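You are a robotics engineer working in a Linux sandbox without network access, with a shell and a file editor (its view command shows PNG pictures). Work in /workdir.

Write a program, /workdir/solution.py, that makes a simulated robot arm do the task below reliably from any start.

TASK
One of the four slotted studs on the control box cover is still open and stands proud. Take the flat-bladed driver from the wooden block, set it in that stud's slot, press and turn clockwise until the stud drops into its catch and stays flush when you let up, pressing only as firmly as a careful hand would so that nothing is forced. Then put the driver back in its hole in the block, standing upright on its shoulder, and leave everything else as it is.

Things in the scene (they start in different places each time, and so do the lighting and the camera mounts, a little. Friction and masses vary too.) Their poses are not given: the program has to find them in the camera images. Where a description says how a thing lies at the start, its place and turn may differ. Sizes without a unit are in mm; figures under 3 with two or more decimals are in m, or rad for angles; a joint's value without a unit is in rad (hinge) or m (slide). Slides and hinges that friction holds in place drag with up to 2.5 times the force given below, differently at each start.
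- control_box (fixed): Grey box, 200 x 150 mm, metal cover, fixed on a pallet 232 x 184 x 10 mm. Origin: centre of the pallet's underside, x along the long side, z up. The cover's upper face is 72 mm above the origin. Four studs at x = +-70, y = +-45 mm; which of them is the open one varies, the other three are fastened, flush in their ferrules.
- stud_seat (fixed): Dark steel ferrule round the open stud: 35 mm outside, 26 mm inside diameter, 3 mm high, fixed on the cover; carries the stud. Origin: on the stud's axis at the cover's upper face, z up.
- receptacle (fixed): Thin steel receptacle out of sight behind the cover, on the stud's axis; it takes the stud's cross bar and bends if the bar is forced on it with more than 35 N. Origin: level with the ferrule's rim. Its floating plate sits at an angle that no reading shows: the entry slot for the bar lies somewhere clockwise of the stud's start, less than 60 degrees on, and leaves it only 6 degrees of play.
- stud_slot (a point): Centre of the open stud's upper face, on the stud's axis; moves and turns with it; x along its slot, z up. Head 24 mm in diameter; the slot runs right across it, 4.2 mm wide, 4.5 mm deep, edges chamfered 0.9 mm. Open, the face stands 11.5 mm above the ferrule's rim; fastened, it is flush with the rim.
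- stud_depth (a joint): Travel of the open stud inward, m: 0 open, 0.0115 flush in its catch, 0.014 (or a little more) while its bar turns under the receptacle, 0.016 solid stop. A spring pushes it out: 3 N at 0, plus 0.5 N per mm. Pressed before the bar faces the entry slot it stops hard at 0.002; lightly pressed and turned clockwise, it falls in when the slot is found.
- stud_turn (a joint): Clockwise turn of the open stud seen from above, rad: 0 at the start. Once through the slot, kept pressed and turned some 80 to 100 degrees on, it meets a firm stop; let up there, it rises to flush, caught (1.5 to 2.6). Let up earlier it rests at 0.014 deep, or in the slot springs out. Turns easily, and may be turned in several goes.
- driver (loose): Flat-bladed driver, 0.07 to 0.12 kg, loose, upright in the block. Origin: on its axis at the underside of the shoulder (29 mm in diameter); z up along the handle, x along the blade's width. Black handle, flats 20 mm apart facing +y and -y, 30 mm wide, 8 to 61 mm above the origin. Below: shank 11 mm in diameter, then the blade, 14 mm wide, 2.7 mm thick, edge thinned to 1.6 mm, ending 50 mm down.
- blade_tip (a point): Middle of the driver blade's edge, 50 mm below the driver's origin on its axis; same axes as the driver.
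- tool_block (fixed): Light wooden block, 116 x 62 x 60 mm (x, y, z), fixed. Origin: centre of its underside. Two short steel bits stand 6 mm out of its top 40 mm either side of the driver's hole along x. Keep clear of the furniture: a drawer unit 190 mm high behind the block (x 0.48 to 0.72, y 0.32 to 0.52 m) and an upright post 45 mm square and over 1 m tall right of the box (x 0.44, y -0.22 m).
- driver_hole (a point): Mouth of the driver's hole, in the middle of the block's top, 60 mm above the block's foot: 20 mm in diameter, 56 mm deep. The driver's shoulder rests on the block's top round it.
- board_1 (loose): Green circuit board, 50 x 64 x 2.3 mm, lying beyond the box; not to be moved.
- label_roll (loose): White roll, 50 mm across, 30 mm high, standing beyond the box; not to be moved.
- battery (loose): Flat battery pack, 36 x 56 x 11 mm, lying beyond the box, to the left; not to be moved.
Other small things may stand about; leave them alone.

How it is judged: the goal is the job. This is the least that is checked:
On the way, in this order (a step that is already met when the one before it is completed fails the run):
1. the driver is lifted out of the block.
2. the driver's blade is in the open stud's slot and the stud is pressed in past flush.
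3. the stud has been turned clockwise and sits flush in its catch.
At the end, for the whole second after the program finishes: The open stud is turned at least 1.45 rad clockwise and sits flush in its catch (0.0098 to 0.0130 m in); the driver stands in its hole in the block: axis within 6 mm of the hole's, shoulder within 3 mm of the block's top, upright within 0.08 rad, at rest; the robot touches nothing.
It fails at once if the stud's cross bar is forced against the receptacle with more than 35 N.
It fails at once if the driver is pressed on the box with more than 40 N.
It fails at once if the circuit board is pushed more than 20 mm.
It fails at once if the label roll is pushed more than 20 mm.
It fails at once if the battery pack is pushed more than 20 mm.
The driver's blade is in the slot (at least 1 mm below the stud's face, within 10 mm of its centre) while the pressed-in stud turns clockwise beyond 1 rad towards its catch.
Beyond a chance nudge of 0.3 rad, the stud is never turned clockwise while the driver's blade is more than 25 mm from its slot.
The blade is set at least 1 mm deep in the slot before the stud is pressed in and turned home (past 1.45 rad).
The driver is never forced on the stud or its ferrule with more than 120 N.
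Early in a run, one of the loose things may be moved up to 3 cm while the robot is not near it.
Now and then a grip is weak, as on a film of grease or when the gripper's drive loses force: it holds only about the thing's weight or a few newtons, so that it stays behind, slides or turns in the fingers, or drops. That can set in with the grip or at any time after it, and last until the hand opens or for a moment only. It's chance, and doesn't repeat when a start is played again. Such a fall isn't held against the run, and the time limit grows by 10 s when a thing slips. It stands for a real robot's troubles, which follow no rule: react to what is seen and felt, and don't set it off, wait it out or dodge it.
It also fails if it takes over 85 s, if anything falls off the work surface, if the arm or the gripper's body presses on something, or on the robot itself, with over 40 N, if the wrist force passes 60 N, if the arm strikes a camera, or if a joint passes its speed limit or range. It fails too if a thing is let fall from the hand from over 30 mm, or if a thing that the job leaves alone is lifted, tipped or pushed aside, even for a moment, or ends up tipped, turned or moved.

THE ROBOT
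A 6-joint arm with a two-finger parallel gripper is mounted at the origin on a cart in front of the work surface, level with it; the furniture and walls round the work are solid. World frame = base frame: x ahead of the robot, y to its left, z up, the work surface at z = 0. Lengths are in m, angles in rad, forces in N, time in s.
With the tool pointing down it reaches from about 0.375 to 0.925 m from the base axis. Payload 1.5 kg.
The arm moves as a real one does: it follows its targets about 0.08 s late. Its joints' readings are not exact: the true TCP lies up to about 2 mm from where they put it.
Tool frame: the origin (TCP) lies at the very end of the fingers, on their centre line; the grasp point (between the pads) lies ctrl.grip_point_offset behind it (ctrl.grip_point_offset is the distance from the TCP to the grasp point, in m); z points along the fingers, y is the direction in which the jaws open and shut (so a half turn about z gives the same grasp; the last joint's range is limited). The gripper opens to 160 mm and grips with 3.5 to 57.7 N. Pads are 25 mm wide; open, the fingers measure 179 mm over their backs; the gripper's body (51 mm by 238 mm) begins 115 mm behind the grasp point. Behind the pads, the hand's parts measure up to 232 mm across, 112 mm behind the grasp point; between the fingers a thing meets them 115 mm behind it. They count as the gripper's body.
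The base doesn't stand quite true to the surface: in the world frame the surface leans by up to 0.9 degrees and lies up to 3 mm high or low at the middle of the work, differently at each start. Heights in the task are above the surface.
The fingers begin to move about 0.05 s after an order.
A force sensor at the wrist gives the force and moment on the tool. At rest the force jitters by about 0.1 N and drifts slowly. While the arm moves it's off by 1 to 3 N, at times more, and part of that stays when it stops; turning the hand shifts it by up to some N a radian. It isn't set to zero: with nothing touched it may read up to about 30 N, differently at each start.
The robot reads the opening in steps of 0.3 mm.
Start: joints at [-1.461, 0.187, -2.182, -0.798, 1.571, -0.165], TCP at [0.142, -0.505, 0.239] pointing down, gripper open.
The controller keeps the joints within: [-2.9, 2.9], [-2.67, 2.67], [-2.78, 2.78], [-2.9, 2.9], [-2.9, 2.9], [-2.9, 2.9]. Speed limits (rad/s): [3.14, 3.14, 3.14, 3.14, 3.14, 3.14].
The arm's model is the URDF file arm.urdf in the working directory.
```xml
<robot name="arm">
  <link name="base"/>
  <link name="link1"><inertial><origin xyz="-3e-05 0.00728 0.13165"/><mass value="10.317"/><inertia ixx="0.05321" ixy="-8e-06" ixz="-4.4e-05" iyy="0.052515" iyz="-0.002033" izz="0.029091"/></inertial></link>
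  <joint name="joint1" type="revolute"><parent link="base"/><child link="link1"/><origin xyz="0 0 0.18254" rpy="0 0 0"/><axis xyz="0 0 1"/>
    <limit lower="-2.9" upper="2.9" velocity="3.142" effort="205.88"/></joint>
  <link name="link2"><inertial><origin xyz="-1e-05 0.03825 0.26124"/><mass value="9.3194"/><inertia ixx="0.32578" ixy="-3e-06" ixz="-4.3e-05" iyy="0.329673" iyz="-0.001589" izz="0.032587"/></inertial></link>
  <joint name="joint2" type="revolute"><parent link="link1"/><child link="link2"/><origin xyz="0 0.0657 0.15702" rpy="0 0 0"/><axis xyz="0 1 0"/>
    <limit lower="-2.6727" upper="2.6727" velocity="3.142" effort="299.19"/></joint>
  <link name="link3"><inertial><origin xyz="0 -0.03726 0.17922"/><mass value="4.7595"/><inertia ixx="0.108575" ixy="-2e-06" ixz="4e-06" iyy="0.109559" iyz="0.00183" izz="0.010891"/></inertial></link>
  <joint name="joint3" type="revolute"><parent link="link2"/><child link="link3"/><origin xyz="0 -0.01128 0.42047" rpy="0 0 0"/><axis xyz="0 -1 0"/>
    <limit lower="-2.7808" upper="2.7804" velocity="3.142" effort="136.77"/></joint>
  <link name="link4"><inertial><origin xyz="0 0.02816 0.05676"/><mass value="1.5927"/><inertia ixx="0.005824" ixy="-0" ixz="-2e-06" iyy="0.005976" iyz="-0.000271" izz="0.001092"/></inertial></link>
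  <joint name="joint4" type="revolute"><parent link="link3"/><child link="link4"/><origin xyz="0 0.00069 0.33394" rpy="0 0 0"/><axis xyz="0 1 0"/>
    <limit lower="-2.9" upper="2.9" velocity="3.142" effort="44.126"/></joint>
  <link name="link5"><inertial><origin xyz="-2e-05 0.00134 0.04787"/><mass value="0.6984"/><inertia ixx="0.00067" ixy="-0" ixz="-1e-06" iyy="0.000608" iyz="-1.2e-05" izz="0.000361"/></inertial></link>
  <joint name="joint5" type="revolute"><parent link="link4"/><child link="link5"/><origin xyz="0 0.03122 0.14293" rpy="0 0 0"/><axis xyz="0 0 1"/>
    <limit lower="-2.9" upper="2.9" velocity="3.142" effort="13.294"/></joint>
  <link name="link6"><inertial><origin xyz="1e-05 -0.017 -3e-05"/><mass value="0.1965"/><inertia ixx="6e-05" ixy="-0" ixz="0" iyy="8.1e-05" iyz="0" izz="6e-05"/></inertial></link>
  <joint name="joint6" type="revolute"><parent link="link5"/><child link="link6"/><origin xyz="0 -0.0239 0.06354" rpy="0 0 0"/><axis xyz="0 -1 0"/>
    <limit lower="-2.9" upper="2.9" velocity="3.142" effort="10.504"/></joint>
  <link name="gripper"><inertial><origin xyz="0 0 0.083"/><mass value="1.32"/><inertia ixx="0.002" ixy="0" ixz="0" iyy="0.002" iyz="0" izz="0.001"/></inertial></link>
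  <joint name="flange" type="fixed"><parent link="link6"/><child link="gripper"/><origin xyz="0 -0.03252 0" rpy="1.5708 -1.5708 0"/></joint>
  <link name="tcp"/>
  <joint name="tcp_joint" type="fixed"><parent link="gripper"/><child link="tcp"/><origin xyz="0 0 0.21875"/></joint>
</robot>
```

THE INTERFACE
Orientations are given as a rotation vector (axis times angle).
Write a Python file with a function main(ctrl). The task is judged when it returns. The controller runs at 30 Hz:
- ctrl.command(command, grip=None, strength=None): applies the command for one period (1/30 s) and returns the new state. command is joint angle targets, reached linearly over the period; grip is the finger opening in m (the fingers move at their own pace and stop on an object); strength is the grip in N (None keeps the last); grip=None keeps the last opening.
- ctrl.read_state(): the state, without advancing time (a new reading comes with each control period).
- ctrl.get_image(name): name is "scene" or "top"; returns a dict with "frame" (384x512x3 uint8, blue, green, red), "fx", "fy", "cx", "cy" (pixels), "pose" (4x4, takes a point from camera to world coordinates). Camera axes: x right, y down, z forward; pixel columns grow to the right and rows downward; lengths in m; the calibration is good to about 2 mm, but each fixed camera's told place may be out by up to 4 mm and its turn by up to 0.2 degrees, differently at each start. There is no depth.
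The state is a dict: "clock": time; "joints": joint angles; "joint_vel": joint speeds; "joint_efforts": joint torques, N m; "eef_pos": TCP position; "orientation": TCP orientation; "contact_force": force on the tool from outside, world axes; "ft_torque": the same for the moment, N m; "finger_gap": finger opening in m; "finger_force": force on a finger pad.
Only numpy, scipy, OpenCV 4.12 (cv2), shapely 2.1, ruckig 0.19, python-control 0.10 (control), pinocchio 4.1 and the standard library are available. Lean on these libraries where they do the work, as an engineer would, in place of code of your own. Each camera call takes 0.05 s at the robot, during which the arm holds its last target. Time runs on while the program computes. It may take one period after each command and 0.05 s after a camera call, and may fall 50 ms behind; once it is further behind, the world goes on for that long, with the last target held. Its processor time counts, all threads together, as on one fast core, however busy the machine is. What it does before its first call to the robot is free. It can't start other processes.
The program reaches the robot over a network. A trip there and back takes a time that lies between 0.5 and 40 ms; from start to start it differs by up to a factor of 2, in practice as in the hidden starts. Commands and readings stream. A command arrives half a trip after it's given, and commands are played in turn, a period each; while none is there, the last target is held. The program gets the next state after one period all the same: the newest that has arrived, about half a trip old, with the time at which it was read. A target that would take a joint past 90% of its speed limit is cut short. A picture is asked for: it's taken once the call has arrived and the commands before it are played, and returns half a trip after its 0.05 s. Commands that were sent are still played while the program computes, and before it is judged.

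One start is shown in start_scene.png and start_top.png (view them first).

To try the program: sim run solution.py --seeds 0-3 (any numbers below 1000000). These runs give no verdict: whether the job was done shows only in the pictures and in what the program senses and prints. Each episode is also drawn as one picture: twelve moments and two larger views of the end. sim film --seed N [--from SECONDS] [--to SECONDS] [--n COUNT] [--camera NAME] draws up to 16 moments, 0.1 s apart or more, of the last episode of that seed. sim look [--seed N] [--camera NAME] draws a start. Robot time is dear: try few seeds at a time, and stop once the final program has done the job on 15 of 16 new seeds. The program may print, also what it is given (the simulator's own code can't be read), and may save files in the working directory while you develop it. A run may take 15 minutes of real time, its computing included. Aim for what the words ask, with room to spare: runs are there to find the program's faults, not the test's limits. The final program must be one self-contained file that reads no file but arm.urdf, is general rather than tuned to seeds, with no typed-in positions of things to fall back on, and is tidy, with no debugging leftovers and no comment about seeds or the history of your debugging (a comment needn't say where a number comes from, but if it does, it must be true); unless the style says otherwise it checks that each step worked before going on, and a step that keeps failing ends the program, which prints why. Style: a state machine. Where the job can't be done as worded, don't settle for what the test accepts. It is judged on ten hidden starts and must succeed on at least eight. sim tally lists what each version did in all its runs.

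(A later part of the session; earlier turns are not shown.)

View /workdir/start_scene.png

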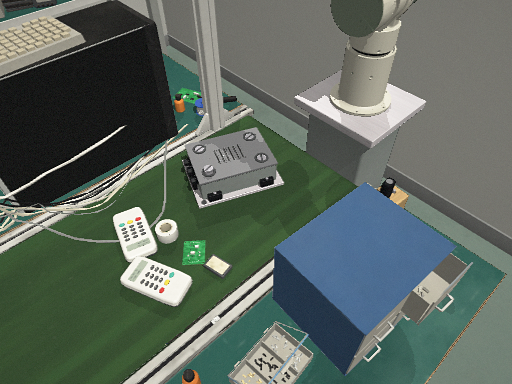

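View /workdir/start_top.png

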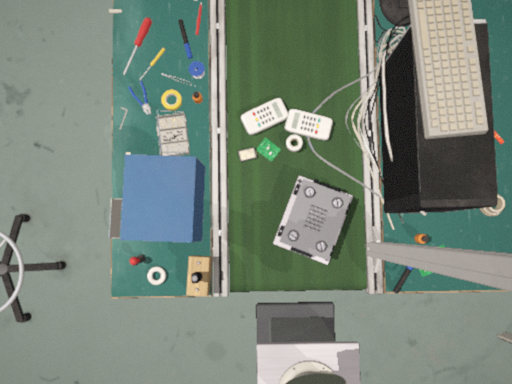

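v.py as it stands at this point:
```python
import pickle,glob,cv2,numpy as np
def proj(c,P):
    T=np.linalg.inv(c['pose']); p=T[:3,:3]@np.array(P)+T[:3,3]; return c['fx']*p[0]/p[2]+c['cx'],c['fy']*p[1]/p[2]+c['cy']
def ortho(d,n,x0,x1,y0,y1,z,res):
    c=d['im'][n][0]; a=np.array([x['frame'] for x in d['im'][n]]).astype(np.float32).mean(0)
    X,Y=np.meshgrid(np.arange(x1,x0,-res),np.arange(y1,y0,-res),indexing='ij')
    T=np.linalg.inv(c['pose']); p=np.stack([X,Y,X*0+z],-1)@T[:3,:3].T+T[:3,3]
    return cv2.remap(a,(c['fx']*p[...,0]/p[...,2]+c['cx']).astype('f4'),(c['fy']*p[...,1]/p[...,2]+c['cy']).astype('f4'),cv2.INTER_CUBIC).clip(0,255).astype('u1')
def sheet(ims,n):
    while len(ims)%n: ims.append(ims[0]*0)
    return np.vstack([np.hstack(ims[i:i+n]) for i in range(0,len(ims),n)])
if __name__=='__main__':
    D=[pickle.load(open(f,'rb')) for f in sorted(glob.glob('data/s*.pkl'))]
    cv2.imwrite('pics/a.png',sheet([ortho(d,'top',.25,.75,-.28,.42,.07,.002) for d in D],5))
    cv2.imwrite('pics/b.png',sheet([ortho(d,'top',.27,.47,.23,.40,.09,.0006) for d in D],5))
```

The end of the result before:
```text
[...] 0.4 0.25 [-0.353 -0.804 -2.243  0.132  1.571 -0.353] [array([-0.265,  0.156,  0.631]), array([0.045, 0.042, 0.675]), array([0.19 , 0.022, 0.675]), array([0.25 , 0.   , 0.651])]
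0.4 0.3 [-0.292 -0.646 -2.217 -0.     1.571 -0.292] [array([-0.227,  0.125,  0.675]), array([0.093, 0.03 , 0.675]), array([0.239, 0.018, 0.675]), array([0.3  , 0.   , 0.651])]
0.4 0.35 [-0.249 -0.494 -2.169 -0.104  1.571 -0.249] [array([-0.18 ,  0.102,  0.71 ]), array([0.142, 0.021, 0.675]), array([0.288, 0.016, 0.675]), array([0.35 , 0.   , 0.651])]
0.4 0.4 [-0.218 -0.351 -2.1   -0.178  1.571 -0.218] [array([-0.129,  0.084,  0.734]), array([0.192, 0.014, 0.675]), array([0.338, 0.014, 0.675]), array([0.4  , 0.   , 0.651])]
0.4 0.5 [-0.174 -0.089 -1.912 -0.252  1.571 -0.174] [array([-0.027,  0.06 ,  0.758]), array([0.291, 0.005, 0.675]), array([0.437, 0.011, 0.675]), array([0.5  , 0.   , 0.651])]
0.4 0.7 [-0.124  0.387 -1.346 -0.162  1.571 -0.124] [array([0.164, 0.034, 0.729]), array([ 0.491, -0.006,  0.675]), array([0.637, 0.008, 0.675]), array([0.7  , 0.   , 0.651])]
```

```bash
cd /workdir; cat > p_head.py <<'E'
import cv2
import numpy as np
import pinocchio as pin
from scipy.optimize import least_squares

MM = 1e-3
DEG = np.pi / 180
UP = np.array([0.0, 0.0, 1.0])

# Control box and studs; heights are above the work surface.
STUD_XY = np.array([[70, 45], [-70, 45], [-70, -45], [70, -45]]) * MM
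COVER_Z, RIM_Z, PROUD = 72 * MM, 75 * MM, 11.5 * MM
HEAD_R, FERRULE_R = 12 * MM, 17.5 * MM
SLOT_HALF, SLOT_DEPTH, CHAMFER = 2.1 * MM, 4.5 * MM, 0.9 * MM

# Block and driver; driver heights are above its origin.
BLOCK_HALF, BLOCK_Z = np.array([58, 31]) * MM, 60 * MM
SHOULDER_R, SHOULDER_TOP, HANDLE_TOP, CAP_R = 14.5 * MM, 8 * MM, 61 * MM, 9.5 * MM
HANDLE_HALF = np.array([15, 10]) * MM


class StepFailed(Exception):
    pass


def unit(angle):
    return np.array([np.cos(angle), np.sin(angle), 0.0])


def rot2(angle):
    c, s = np.cos(angle), np.sin(angle)
    return np.array([[c, -s], [s, c]])


def half_turn_near(angle, reference):
    """The angle, give or take half turns, that is nearest the reference."""
    return reference + (angle - reference + np.pi / 2) % np.pi - np.pi / 2

E
cat > p_vis.py <<'E'

# ---------------------------------------------------------------- vision

class View:
    """A calibrated picture, averaged over some frames."""

    def __init__(self, shots, blur):
        shot = shots[0]
        self.image = np.mean([s["frame"] for s in shots], axis=0, dtype=np.float32)
        self.grey = cv2.cvtColor(self.image, cv2.COLOR_BGR2GRAY)
        self.focal = np.array([shot["fx"], shot["fy"]])
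        self.centre = np.array([shot["cx"], shot["cy"]])
        pose = np.asarray(shot["pose"])
        self.rot, self.eye = pose[:3, :3], pose[:3, 3]
        self.blur = blur

    def project(self, points):
        local = (points - self.eye) @ self.rot
        return local[..., :2] / local[..., 2:] * self.focal + self.centre

    def rays(self, pixels):
        flat = (pixels - self.centre) / self.focal
        return np.concatenate([flat, np.ones_like(flat[..., :1])], axis=-1) @ self.rot.T

    def on_plane(self, pixels, z):
        rays = self.rays(np.asarray(pixels, float))
        return (self.eye + rays * ((z - self.eye[2]) / rays[..., 2:]))[..., :2]

    def plan(self, image, low, high, z, step):
        """The image laid out on the level plane z: rows run along x, columns along y."""
        x, y = np.meshgrid(np.arange(low[0], high[0], step), np.arange(low[1], high[1], step),
                           indexing="ij")
        pixels = self.project(np.stack([x, y, np.full_like(x, z)], axis=-1)).astype(np.float32)
        return cv2.remap(image, pixels, None, cv2.INTER_LINEAR, borderMode=cv2.BORDER_REPLICATE)


class Patch:
    """A small window of a view, on which a shape is drawn and compared with the picture."""
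    SUB = 3

    def __init__(self, view, point, radius):
        self.view = view
        pixel_size = np.linalg.norm(point - view.eye) / view.focal[0]
        half = int(np.ceil(radius / pixel_size))
        u, v = np.round(view.project(point)).astype(int)
        rows, columns = view.grey.shape
        if not (half <= u < columns - half and half <= v < rows - half):
            raise StepFailed("a thing lies outside the picture")
        self.size = 2 * half + 1
        self.grey = view.grey[v - half:v + half + 1, u - half:u + half + 1].astype(float)
        steps = (np.arange(self.size * self.SUB) + 0.5) / self.SUB - 0.5 - half
        self.rays = view.rays(np.stack(np.meshgrid(u + steps, v + steps), axis=-1))
        self.slope = (self.rays[..., 0] + 1j * self.rays[..., 1]) / self.rays[..., 2]
        self.edge = 1.5 * pixel_size / self.SUB
        self.mask = np.ones_like(self.grey, bool)

    def at(self, z, xy):
        """Where each ray meets the level z, from xy, as complex numbers."""
        eye = self.view.eye
        return complex(*(eye[:2] - xy)) + self.slope * (z - eye[2])

    def inside(self, distance):
        return np.clip(0.5 - distance / self.edge, 0, 1)

    def axis_distance(self, xy, z0, z1):
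        """Least distance of each ray from an upright axis, between two levels."""
        start = self.at(z0, xy)
        rise = np.clip(-(start * self.slope.conj()).real / np.abs(self.slope) ** 2, 0, z1 - z0)
        return np.abs(start + self.slope * rise)

    def to_pixels(self, layer):
        small = cv2.resize(layer, (self.size, self.size), interpolation=cv2.INTER_AREA)
        return cv2.GaussianBlur(small, (0, 0), self.view.blur)

    def residual(self, layers):
        """What is left of the picture once each layer has got its best brightness."""
        basis = np.stack([self.to_pixels(layer)[self.mask] for layer in layers], axis=1)
        basis = np.column_stack([basis, np.ones(len(basis))])
        seen = self.grey[self.mask]
        shades = np.linalg.solve(basis.T @ basis + 1e-3 * np.eye(basis.shape[1]), basis.T @ seen)
        return seen - basis @ shades

    def cost(self, layers):
        return np.sum(self.residual(layers) ** 2)


def refine(residual, start, scale):
    """Least squares on parameters of which a small step is `scale`."""
    start, scale = np.asarray(start, float), np.asarray(scale, float)
    fit = least_squares(lambda x: residual(start + (x - 10) * scale), np.full(len(start), 10.0),
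                        diff_step=0.02, max_nfev=8, xtol=1e-3, ftol=1e-3)
    return start + (fit.x - 10) * scale, 2 * fit.cost


def stud_layers(patch, xy, rise, slot=None):
    """Ferrule, head and (if its direction is given) slot of a stud that stands `rise` proud."""
    face_z = RIM_Z + rise
    on_face = patch.at(face_z, xy)
    face = patch.inside(np.abs(on_face) - HEAD_R)
    head = patch.inside(patch.axis_distance(xy, RIM_Z, face_z) - HEAD_R)
    ferrule = patch.inside(patch.axis_distance(xy, COVER_Z, RIM_Z) - FERRULE_R) * (1 - head)
    rim = patch.inside(np.abs(patch.at(RIM_Z, xy)) - FERRULE_R) * (1 - head)
    layers = [ferrule, rim, face]
    if rise > 0:
        across = (on_face * patch.slope.conj()).imag / np.abs(patch.slope) / HEAD_R
        layers += [head - face, (head - face) * across]
    if slot is not None:
        turn = np.exp(-1j * slot)
        on_floor = patch.at(face_z - SLOT_DEPTH, xy)
        mouth = face * patch.inside(np.abs((on_face * turn).imag) - SLOT_HALF - CHAMFER / 2)
        floor = patch.inside(np.maximum(np.abs((on_floor * turn).imag) - SLOT_HALF + CHAMFER / 2,
                                        np.abs(on_floor) - HEAD_R))
        layers.append(mouth * (1 - 0.7 * floor))
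    return layers


def stud_patch(view, xy):
    patch = Patch(view, np.r_[xy, RIM_Z + PROUD / 3], 28 * MM)
    near = np.minimum(np.abs(patch.at(COVER_Z, xy)) - FERRULE_R - 6 * MM,
                      np.abs(patch.at(RIM_Z + PROUD, xy)) - HEAD_R - 3 * MM)
    patch.mask = patch.to_pixels(patch.inside(near)) > 0.5
    return patch


def ring_match(view, low, high, step):
    """How much each place at the ferrules' level looks like a bright head in a dark ring."""
    n = int(round(24 * MM / step))
    radius = np.hypot(*np.mgrid[-n:n + 1, -n:n + 1]) * step
    ring = np.select([radius < HEAD_R, radius < FERRULE_R], [1.0, -1.0], 0.3).astype(np.float32)
    plan = view.plan(view.grey, low, high, RIM_Z, step)
    plan = cv2.copyMakeBorder(plan, n, n, n, n, cv2.BORDER_REPLICATE)
    return cv2.matchTemplate(plan, cv2.GaussianBlur(ring, (0, 0), 2 * MM / step),
                             cv2.TM_CCOEFF_NORMED)


def best_pattern(match, offsets):
    """Score and cell at which the sum of the match over the offsets is greatest."""
    total = sum(np.roll(match, -cell, (0, 1)) for cell in np.round(offsets).astype(int))
    return total.max(), np.array(np.unravel_index(total.argmax(), total.shape))


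def find_ferrules(top):
    """The four ferrules' places, from above."""
    step = 2 * MM
    match = ring_match(top, WORK_LOW, WORK_HIGH, step)
    patterns = [STUD_XY @ rot2(yaw).T for yaw in np.arange(-90, 90, 2) * DEG]
    (score, cell), pattern = max(((best_pattern(match, p / step), p) for p in patterns),
                                 key=lambda found: found[0][0])
    if score < 2.0:
        raise StepFailed("no box with four studs in the top picture")
    return WORK_LOW + cell * step + pattern


def fit_stud(view, xy, rise):
    """Place, slot direction and misfit of a stud near xy."""
    patch = stud_patch(view, xy)
    xy, _ = refine(lambda x: patch.residual(stud_layers(patch, x, rise)), xy, [MM, MM])
    slot = min(np.arange(-90, 90, 15) * DEG,
               key=lambda a: patch.cost(stud_layers(patch, xy, rise, a)))
    fit, cost = refine(lambda x: patch.residual(stud_layers(patch, x[:2], rise, x[2])),
                       [*xy, slot], [MM, MM, 8 * DEG])
    return fit[:2], fit[2], cost / np.var(patch.grey[patch.mask]) / patch.mask.sum()


def proudness(view, xy):
    """Positive if the stud at xy looks proud, negative if it looks flush."""
    return np.log(fit_stud(view, xy, 0)[2] / fit_stud(view, xy, PROUD)[2])


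def triangulate(sightings, z):
    """The point that best suits its places (view, xy) at the nominal level z."""
    rows, targets = [UP], [z]
    for view, xy in sightings:
        ray = np.r_[xy, z] - view.eye
        square = np.eye(3) - np.outer(ray, ray) / (ray @ ray)
        rows += list(square)
        targets += list(square @ view.eye)
    return np.linalg.lstsq(np.array(rows), np.array(targets), rcond=None)[0]


def find_open_stud(top, scene):
    """The open stud: its face's centre, its slot's direction, its place in each view."""
    above = find_ferrules(top)
    middle, step = above.mean(axis=0), 1.5 * MM
    low = middle - 0.13
    _, cell = best_pattern(ring_match(scene, low, middle + 0.13, step), (above - middle) / step)
    aslant = above - middle + low + cell * step
    scores = np.array([proudness(scene, xy) for xy in aslant])
    index = scores.argmax()
    print("  proudness", scores.round(2))
    if scores[index] < 0:
        raise StepFailed("no stud stands proud")
    top_xy, top_slot, c1 = fit_stud(top, above[index], PROUD)
    scene_xy, slot, c2 = fit_stud(scene, aslant[index], PROUD)
    face = triangulate([(top, top_xy), (scene, scene_xy)], RIM_Z + PROUD)
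    print("  slot", np.degrees([top_slot, slot]).round(1), round(c1,3), round(c2,3), (scene_xy-top_xy).round(4))
    return face, slot, top_xy, scene_xy


def find_block(top):
    """Middle and direction of the block's top face."""
    step = 1.5 * MM
    plan = top.plan(top.image, WORK_LOW, WORK_HIGH, BLOCK_Z, step)
    blue, green, red = cv2.split(plan)
    wood = (red - blue > 0.15 * red) & (red > green) & (green > 0.65 * red) & (red > 70)
    wood = cv2.morphologyEx(wood.astype(np.uint8), cv2.MORPH_OPEN, np.ones((5, 5), np.uint8))
    found = []
    for outline in cv2.findContours(wood, cv2.RETR_EXTERNAL, cv2.CHAIN_APPROX_SIMPLE)[0]:
        cell, sides, angle = cv2.minAreaRect(outline[:, 0, ::-1].astype(np.float32))
        misfit = np.abs(np.sort(sides)[::-1] * step - 2 * BLOCK_HALF).sum()
        found.append((misfit, cell, (angle + 90 * (sides[1] > sides[0])) * DEG))
    misfit, cell, yaw = min(found, default=(np.inf, None, None))
    if misfit > 30 * MM:
        raise StepFailed("no wooden block in the top picture")
    return WORK_LOW + np.array(cell) * step, half_turn_near(yaw, 0)


def standing_layers(patch, xy, yaw):
    """Outline and cap of the driver as it stands on the block."""
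    outline = patch.axis_distance(xy, BLOCK_Z, BLOCK_Z + SHOULDER_TOP) - SHOULDER_R
    for z in BLOCK_Z + np.linspace(SHOULDER_TOP, HANDLE_TOP, 7):
        local = patch.at(z, xy) * np.exp(-1j * yaw)
        section = np.maximum(np.abs(local.real) - HANDLE_HALF[0], np.abs(local.imag) - HANDLE_HALF[1])
        outline = np.minimum(outline, np.maximum(section, np.abs(local) - CORNER_R))
    cap = np.abs(patch.at(BLOCK_Z + HANDLE_TOP, xy)) - CAP_R
    return [patch.inside(outline), patch.inside(cap)]


def find_standing_driver(top, hole):
    """Axis and blade direction of the driver in the block."""
    patch = Patch(top, np.r_[hole, BLOCK_Z + HANDLE_TOP / 2], 34 * MM)
    near = patch.axis_distance(hole, BLOCK_Z, BLOCK_Z + HANDLE_TOP) - 21 * MM
    patch.mask = patch.to_pixels(patch.inside(near)) > 0.5
    xy, _ = refine(lambda x: patch.residual(standing_layers(patch, x, 0)), hole, [MM, MM])
    yaw = min(np.arange(-90, 90, 15) * DEG, key=lambda a: patch.cost(standing_layers(patch, xy, a)))
    fit, cost = refine(lambda x: patch.residual(standing_layers(patch, x[:2], x[2])),
                       [*xy, yaw], [MM, MM, 8 * DEG])
    return fit[:2], fit[2], cost / np.var(patch.grey[patch.mask]) / patch.mask.sum()
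E
cat > tv.py <<'E'
import pickle,glob,time
exec(open('p_head.py').read());WORK_LOW,WORK_HIGH=np.array([.27,-.3]),np.array([.9,.5]);CORNER_R=.0165;exec(open('p_vis.py').read())
D=[pickle.load(open(f,'rb')) for f in sorted(glob.glob('data/s*.pkl'))]
if __name__=='__main__':
  for i,d in enumerate(D):
    t=time.process_time()
    top=View(d['im']['top'],.7);sc=View(d['im']['scene'],.35)
    f,s,a,b=find_open_stud(top,sc);t1=time.process_time()
    h,by=find_block(top);xy,yaw,c=find_standing_driver(top,h)
    print(i,f.round(4),'block',h.round(4),round(by/DEG),'drv',((xy-h)*1e3).round(1),round(yaw/DEG),round(c,3),'t',round(t1-t,2),round(time.process_time()-t1,2))
  for cr in (.015,.016,.017,.0181):
   for cap in (.008,.009,.01):
    for bl in (.55,.7,.85):
      CORNER_R=cr;CAP_R=cap;cs=[]
      for d in D:
        top=View(d['im']['top'],bl);cs.append(find_standing_driver(top,find_block(top)[0])[2])
      print(cr,cap,bl,np.median(cs).round(4))
E
OMP_NUM_THREADS=1 python3 tv.py
```

```text
  proudness [-1.33 -1.64 -1.45  2.09]
  slot [25.6 17.5] 0.04 0.094 [-0.0077  0.0001]
0 [ 0.7058 -0.0868  0.0877] block [0.4172 0.3371] 8 drv [0.2 1.8] 11 0.145 t 0.23 0.04
  proudness [-1.27 -1.27  1.75 -0.8 ]
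  slot [-13.2 -13.6] 0.049 0.108 [ 0.0081 -0.0018]
1 [0.4681 0.0652 0.0855] block [0.3788 0.3165] 0 drv [-1.2  2.2] 8 0.088 t 0.19 0.04
  proudness [-1.25  1.36 -1.31 -1.42]
  slot [-26.6 -29.9] 0.118 0.181 [0.0014 0.0085]
2 [0.5221 0.0529 0.0848] block [0.4042 0.3084] -10 drv [-1.1  1.2] -1 0.2 t 0.21 0.04
  proudness [-0.54 -0.99 -1.    1.77]
  slot [-11.2 -26. ] 0.052 0.085 [0.0036 0.0059]
3 [ 0.6019 -0.1107  0.0849] block [0.4038 0.2988] -4 drv [-0.3  3.4] -21 0.125 t 0.21 0.04
  proudness [ 1.91 -1.49 -1.57 -1.36]
  slot [-25.8 -19.9] 0.05 0.096 [ 0.0017 -0.0067]
4 [ 0.633  -0.0141  0.0875] block [0.3753 0.3267] 6 drv [-0.9  6.3] 15 0.109 t 0.19 0.03
  proudness [ 1.8  -1.47 -0.65 -1.24]
  slot [-18.8 -33.8] 0.07 0.095 [ 0.0059 -0.0001]
5 [0.6266 0.0069 0.0856] block [0.3921 0.3764] 7 drv [-0.2  3.6] -5 0.102 t 0.17 0.03
  proudness [-0.76  2.04 -1.48 -1.36]
  slot [-12.4 -21.5] 0.054 0.079 [-0.0006 -0.0013]
6 [0.4462 0.0673 0.0868] block [0.4102 0.3081] 2 drv [-1.1  3. ] -1 0.069 t 0.18 0.03
  proudness [-1.34 -0.74  1.7  -1.36]
  slot [-8.9 -4.3] 0.064 0.128 [-0.0019  0.0035]
7 [0.4579 0.0217 0.0862] block [0.3795 0.357 ] 0 drv [-1.1  2.3] 11 0.11 t 0.2 0.03
  proudness [-1.71 -0.91 -1.63  2.05]
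  slot [ 9.7 -9.8] 0.057 0.082 [0.0044 0.0028]
8 [0.611  0.026  0.0853] block [0.3852 0.3299] 3 drv [-0.2  5.6] -15 0.117 t 0.19 0.04
  proudness [ 1.54 -1.42 -0.61 -0.93]
  slot [48.4 47.7] 0.072 0.14 [-0.0058  0.0025]
9 [0.6097 0.1014 0.087 ] block [0.3993 0.3668] -5 drv [-0.   3.1] -16 0.13 t 0.19 0.04
  proudness [-0.55 -1.06 -1.2   1.55]
  slot [23.5 23.8] 0.074 0.14 [-0.001   0.0022]
10 [ 0.5625 -0.0955  0.0863] block [0.3973 0.3209] -11 drv [0.5 3.9] -15 0.08 t 0.19 0.03
  proudness [-1.57 -1.11 -0.81  1.31]
  slot [-26.9 -27.5] 0.155 0.183 [0.0034 0.0017]
11 [ 0.5944 -0.0193  0.0856] block [0.4002 0.3433] -1 drv [-0.9  2.9] -4 0.167 t 0.17 0.03
  proudness [ 2.17 -1.49 -1.23 -1.52]
  slot [-42.6 -31.8] 0.044 0.086 [-0.0013 -0.0026]
12 [0.6156 0.1095 0.0872] block [0.4101 0.3235] 9 drv [-1.2  5.9] -9 0.103 t 0.18 0.04
  proudness [-1.7  -1.41  1.91 -1.75]
  slot [30.3 16.9] 0.037 0.106 [-0.0045  0.0008]
13 [ 0.4292 -0.0111  0.0871] block [0.3839 0.3036] 11 drv [-0.6  4.3] 1 0.115 t 0.19 0.03
  proudness [ 1.42 -0.89 -0.96 -1.08]
  slot [43.7 44.7] 0.05 0.172 [ 0.0028 -0.002 ]
14 [0.5933 0.1512 0.0864] block [0.3776 0.3498] 2 drv [-0.1  3.9] -5 0.133 t 0.22 0.04
  proudness [-0.75 -0.5   1.64 -1.11]
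  slot [-31.  -41.1] 0.05 0.115 [0.0041 0.0049]
15 [ 0.4786 -0.0079  0.085 ] block [0.3942 0.3173] -8 drv [-0.5  2.4] -5 0.086 t 0.22 0.04
  proudness [-1.14  2.24 -1.68 -1.02]
  slot [-19.2  -9.8] 0.053 0.073 [0.0037 0.0079]
16 [0.5225 0.071  0.0845] block [0.3677 0.347 ] -14 drv [1.7 2.3] -8 0.073 t 0.2 0.04
  proudness [-1.39 -1.28 -1.02  1.77]
  slot [19.3  9.5] 0.053 0.118 [ 0.0062 -0.0014]
17 [0.6629 0.0206 0.0857] block [0.3716 0.3217] -6 drv [-0.8  1.6] 2 0.114 t 0.21 0.04
  proudness [ 1.88 -0.27 -0.34 -0.85]
  slot [ 21.5 -13.2] 0.077 0.108 [-0.0004 -0.0027]
18 [0.5564 0.1552 0.0871] block [0.4021 0.3331] 14 drv [-1.3  5. ] -3 0.195 t 0.21 0.04
  proudness [-1.1  -0.81  1.87 -1.26]
  slot [-24.4  -9.1] 0.044 0.119 [-0.0041 -0.0055]
19 [0.5307 0.0343 0.0882] block [0.4147 0.3255] 0 drv [-0.5  2.5] -1 0.114 t 0.21 0.03
0.015 0.008 0.55 0.1243
0.015 0.008 0.7 0.1083
0.015 0.008 0.85 0.1009
0.015 0.009 0.55 0.1216
0.015 0.009 0.7 0.1041
0.015 0.009 0.85 0.0965
0.015 0.01 0.55 0.1282
0.015 0.01 0.7 0.1068
0.015 0.01 0.85 0.0986
0.016 0.008 0.55 0.1209
0.016 0.008 0.7 0.1046
0.016 0.008 0.85 0.0959
0.016 0.009 0.55 0.1231
0.016 0.009 0.7 0.1024
0.016 0.009 0.85 0.0931
0.016 0.01 0.55 0.1326
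0.016 0.01 0.7 0.1132
0.016 0.01 0.85 0.1046
0.017 0.008 0.55 0.1333
0.017 0.008 0.7 0.113
0.017 0.008 0.85 0.1033
0.017 0.009 0.55 0.1355
0.017 0.009 0.7 0.1156
0.017 0.009 0.85 0.1053
0.017 0.01 0.55 0.1467
0.017 0.01 0.7 0.1237
0.017 0.01 0.85 0.1141
0.0181 0.008 0.55 0.1413
0.0181 0.008 0.7 0.124
0.0181 0.008 0.85 0.1132
0.0181 0.009 0.55 0.1471
0.0181 0.009 0.7 0.1276
0.0181 0.009 0.85 0.1148
0.0181 0.01 0.55 0.1572
0.0181 0.01 0.7 0.1366
0.0181 0.01 0.85 0.1247
```

```bash
cd /workdir; cat > tv2.py <<'E'
from tv import *
from v import sheet
ims=[]
for i,d in enumerate(D):
    top=View(d['im']['top'],.8);sc=View(d['im']['scene'],.35)
    f,s,a,b=find_open_stud(top,sc)
    for v,xy in((sc,b),(top,a)):
        xy,sl,_=fit_stud(v,xy,PROUD);p=stud_patch(v,xy)
        m=p.grey.copy();m[p.mask]-=p.residual(stud_layers(p,xy,PROUD,sl))
        lo,hi=p.grey[p.mask].min(),p.grey[p.mask].max()
        for g in(p.grey,m): ims.append(cv2.resize(((g-lo)/(hi-lo)*255).clip(0,255).astype('u1')[2:-2,2:-2],(150,150),interpolation=cv2.INTER_NEAREST))
cv2.imwrite('pics/a.png',sheet(ims,12))
E
python3 tv2.py >/dev/null
```

View /workdir/pics/a.png

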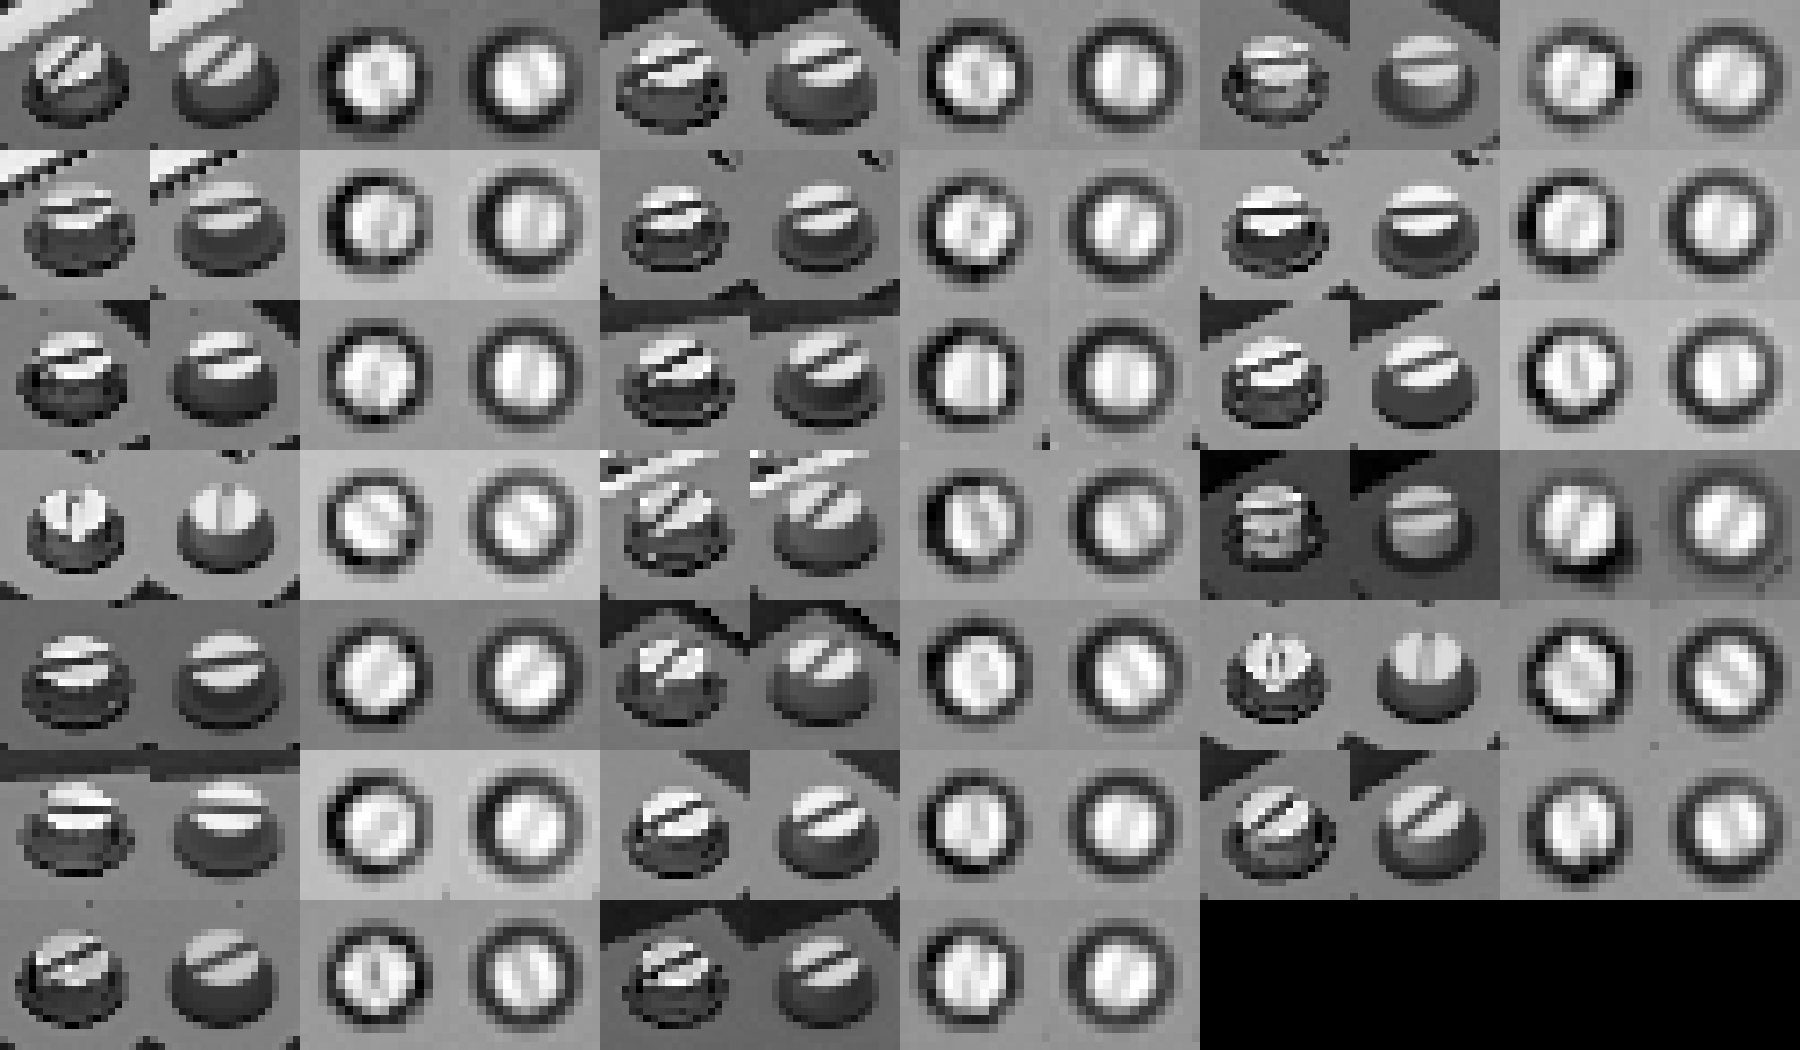

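```bash
cd /workdir; python3 - <<'E'
s=open('p_vis.py').read()
s=s.replace('def __init__(self, shots, blur):','def __init__(self, shots, optics):').replace('self.blur = blur','self.blur, self.sharpening = optics')
s=s.replace('''        return cv2.GaussianBlur(small, (0, 0), self.view.blur)''','''        small = cv2.GaussianBlur(small, (0, 0), self.view.blur)
        return small + self.view.sharpening * (small - cv2.GaussianBlur(small, (0, 0), 1.0))''')
s=s.replace('    print("  proudness", scores.round(2))\n','').replace('''    print("  slot", np.degrees([top_slot, slot]).round(1), round(c1,3), round(c2,3), (scene_xy-top_xy).round(4))\n''','')
open('p_vis.py','w').write(s)
E
cat > tv3.py <<'E'
from tv import *
F=[find_open_stud(View(d['im']['top'],(.8,0)),View(d['im']['scene'],(.35,0))) for d in D]
for o in [(.1,0),(.35,0),(.1,.4),(.1,.8),(.1,1.2),(.4,.8),(.4,1.3),(.5,1.5)]:
    r=[fit_stud(View(d['im']['scene'],o),f[3],PROUD) for d,f in zip(D,F)]
    print(o,np.mean([x[2] for x in r]).round(4),np.degrees([x[1] for x in r]).round(0))
for o in [(.6,0),(.7,0),(.8,0),(.9,0),(1,0)]:
    r=[fit_stud(View(d['im']['top'],o),f[2],PROUD) for d,f in zip(D,F)]
    print(o,np.mean([x[2] for x in r]).round(4))
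# survey
sift=cv2.SIFT_create()
def reg(img,ref):
    k1,d1=sift.detectAndCompute(img,None);k2,d2=ref['f']
    m=[a for a,b in cv2.BFMatcher().knnMatch(d1,d2,k=2) if a.distance<.7*b.distance]
    H,_=cv2.findHomography(np.float32([k1[a.queryIdx].pt for a in m]),np.float32([k2[a.trainIdx].pt for a in m]),cv2.RANSAC,1.5)
    return cv2.warpPerspective(img,H,(512,384),flags=cv2.INTER_CUBIC)
R={n:dict(D[6]['im'][n][0]) for n in('top','scene')}
for n in R:R[n]['f']=sift.detectAndCompute(R[n]['frame'],None)
out=[]
for s in range(100,220):
    V={n:View([dict(R[n],frame=reg(cv2.imread(f'looks/{n}_{s}.png'),R[n]))],o) for n,o in(('top',(.8,0)),('scene',(.4,.5)))}
    try:
        f,sl,a,b=find_open_stud(V['top'],V['scene']);h,by=find_block(V['top']);xy,yaw,c=find_standing_driver(V['top'],h)
        al=find_ferrules(V['top'])
        dist=lambda p:np.linalg.norm(np.maximum(np.abs(p-[.44,-.22])-.0225,0),axis=-1)
        out.append([s,*a,sl/DEG,dist(a),dist(al).min(),*h,by/DEG,yaw/DEG])
    except Exception as e: print(s,e)
np.set_printoptions(precision=3,suppress=True,linewidth=150)
o=np.array(out);print(o.min(0),o.max(0));print(o[o[:,5].argsort()][:20])
E
OMP_NUM_THREADS=1 python3 tv3.py
```

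```text
(0.1, 0) 0.1128 [ 18. -14. -29. -26. -20. -34. -21.  -4. -10.  48.  24. -27. -32.  17.
  45. -41. -10.  10. -13.  -9.]
(0.35, 0) 0.1163 [ 18. -14. -30. -26. -20. -34. -21.  -4. -10.  48.  24. -28. -32.  17.
  45. -41. -10.  10. -13.  -9.]
(0.1, 0.4) 0.1035 [ 18. -13. -29. -26. -20. -34. -21.  -4. -10.  48.  24. -27. -32.  17.
  45. -41.  -9.   9. -13.  -9.]
(0.1, 0.8) 0.1044 [ 18. -13. -29. -26. -19. -34. -21.  -4. -10.  48.  24. -27. -32.  18.
  44. -41.  -9.   9. -13.  -9.]
(0.1, 1.2) 0.1106 [ 18. -13. -29. -26. -19. -34. -21.  -4. -10.  48.  25. -27. -32.  18.
  44. -41.  -9.   9. -13.  -9.]
(0.4, 0.8) 0.1043 [ 18. -13. -29. -26. -20. -34. -21.  -4. -10.  48.  24. -27. -32.  17.
  45. -41. -10.   9. -13.  -9.]
(0.4, 1.3) 0.1072 [ 18. -13. -29. -26. -20. -34. -21.  -4. -10.  48.  24. -27. -32.  18.
  44. -41.  -9.   9. -13.  -9.]
(0.5, 1.5) 0.1108 [ 18. -13. -29. -26. -20. -34. -21.  -4. -10.  47.  24. -28. -32.  17.
  45. -41. -10.  10. -13.  -9.]
(0.6, 0) 0.0592
(0.7, 0) 0.0631
(0.8, 0) 0.0718
(0.9, 0) 0.0837
(1, 0) 0.0982
[100.      0.411  -0.103 -61.      0.094   0.082   0.366   0.299 -17.241 -42.942] [219.      0.716   0.16   65.333   0.361   0.272   0.418   0.381  17.103  71.798]
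[[120.      0.606  -0.021  -8.706   0.228   0.082   0.369   0.346 -12.995 -34.405]
 [212.      0.563  -0.03    8.85    0.195   0.083   0.373   0.317  -7.017  45.6  ]
 [138.      0.572   0.003 -11.734   0.228   0.085   0.414   0.31   -5.711 -22.045]
 [166.      0.602  -0.016 -26.305   0.229   0.086   0.391   0.314  11.31   20.596]
 [119.      0.455  -0.103  28.584   0.094   0.093   0.378   0.336  -1.169  21.393]
 [155.      0.458  -0.014  39.175   0.184   0.096   0.385   0.309  -6.633  11.705]
 [169.      0.49   -0.099  37.282   0.103   0.103   0.377   0.31    5.947  30.319]
 [181.      0.592  -0.01   14.828   0.228   0.105   0.371   0.344   6.953  13.719]
 [105.      0.447  -0.088   8.564   0.11    0.11    0.386   0.312  -4.865   2.409]
 [140.      0.557  -0.013 -29.088   0.207   0.115   0.384   0.334 -15.803  -2.877]
 [150.      0.422   0.005  15.036   0.203   0.118   0.389   0.343 -15.945 -10.936]
 [134.      0.552   0.049  30.579   0.262   0.119   0.392   0.328  11.31   27.942]
 [137.      0.501  -0.085  -7.217   0.118   0.12    0.386   0.357 -11.944   1.575]
 [193.      0.532  -0.099   1.942   0.12    0.121   0.38    0.332 -11.31    6.634]
 [218.      0.54   -0.009  26.789   0.203   0.122   0.375   0.321 -13.57  -42.942]
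 [172.      0.493  -0.      7.883   0.199   0.124   0.403   0.313 -16.39   -2.802]
 [121.      0.463   0.015 -24.606   0.212   0.124   0.393   0.303   5.194  18.891]
 [132.      0.46   -0.071  41.612   0.126   0.126   0.381   0.301  14.931  16.174]
 [149.      0.469  -0.07   32.845   0.127   0.128   0.377   0.331 -14.421 -33.779]
 [142.      0.5    -0.075 -16.315   0.128   0.128   0.377   0.322  14.25   37.199]]
```

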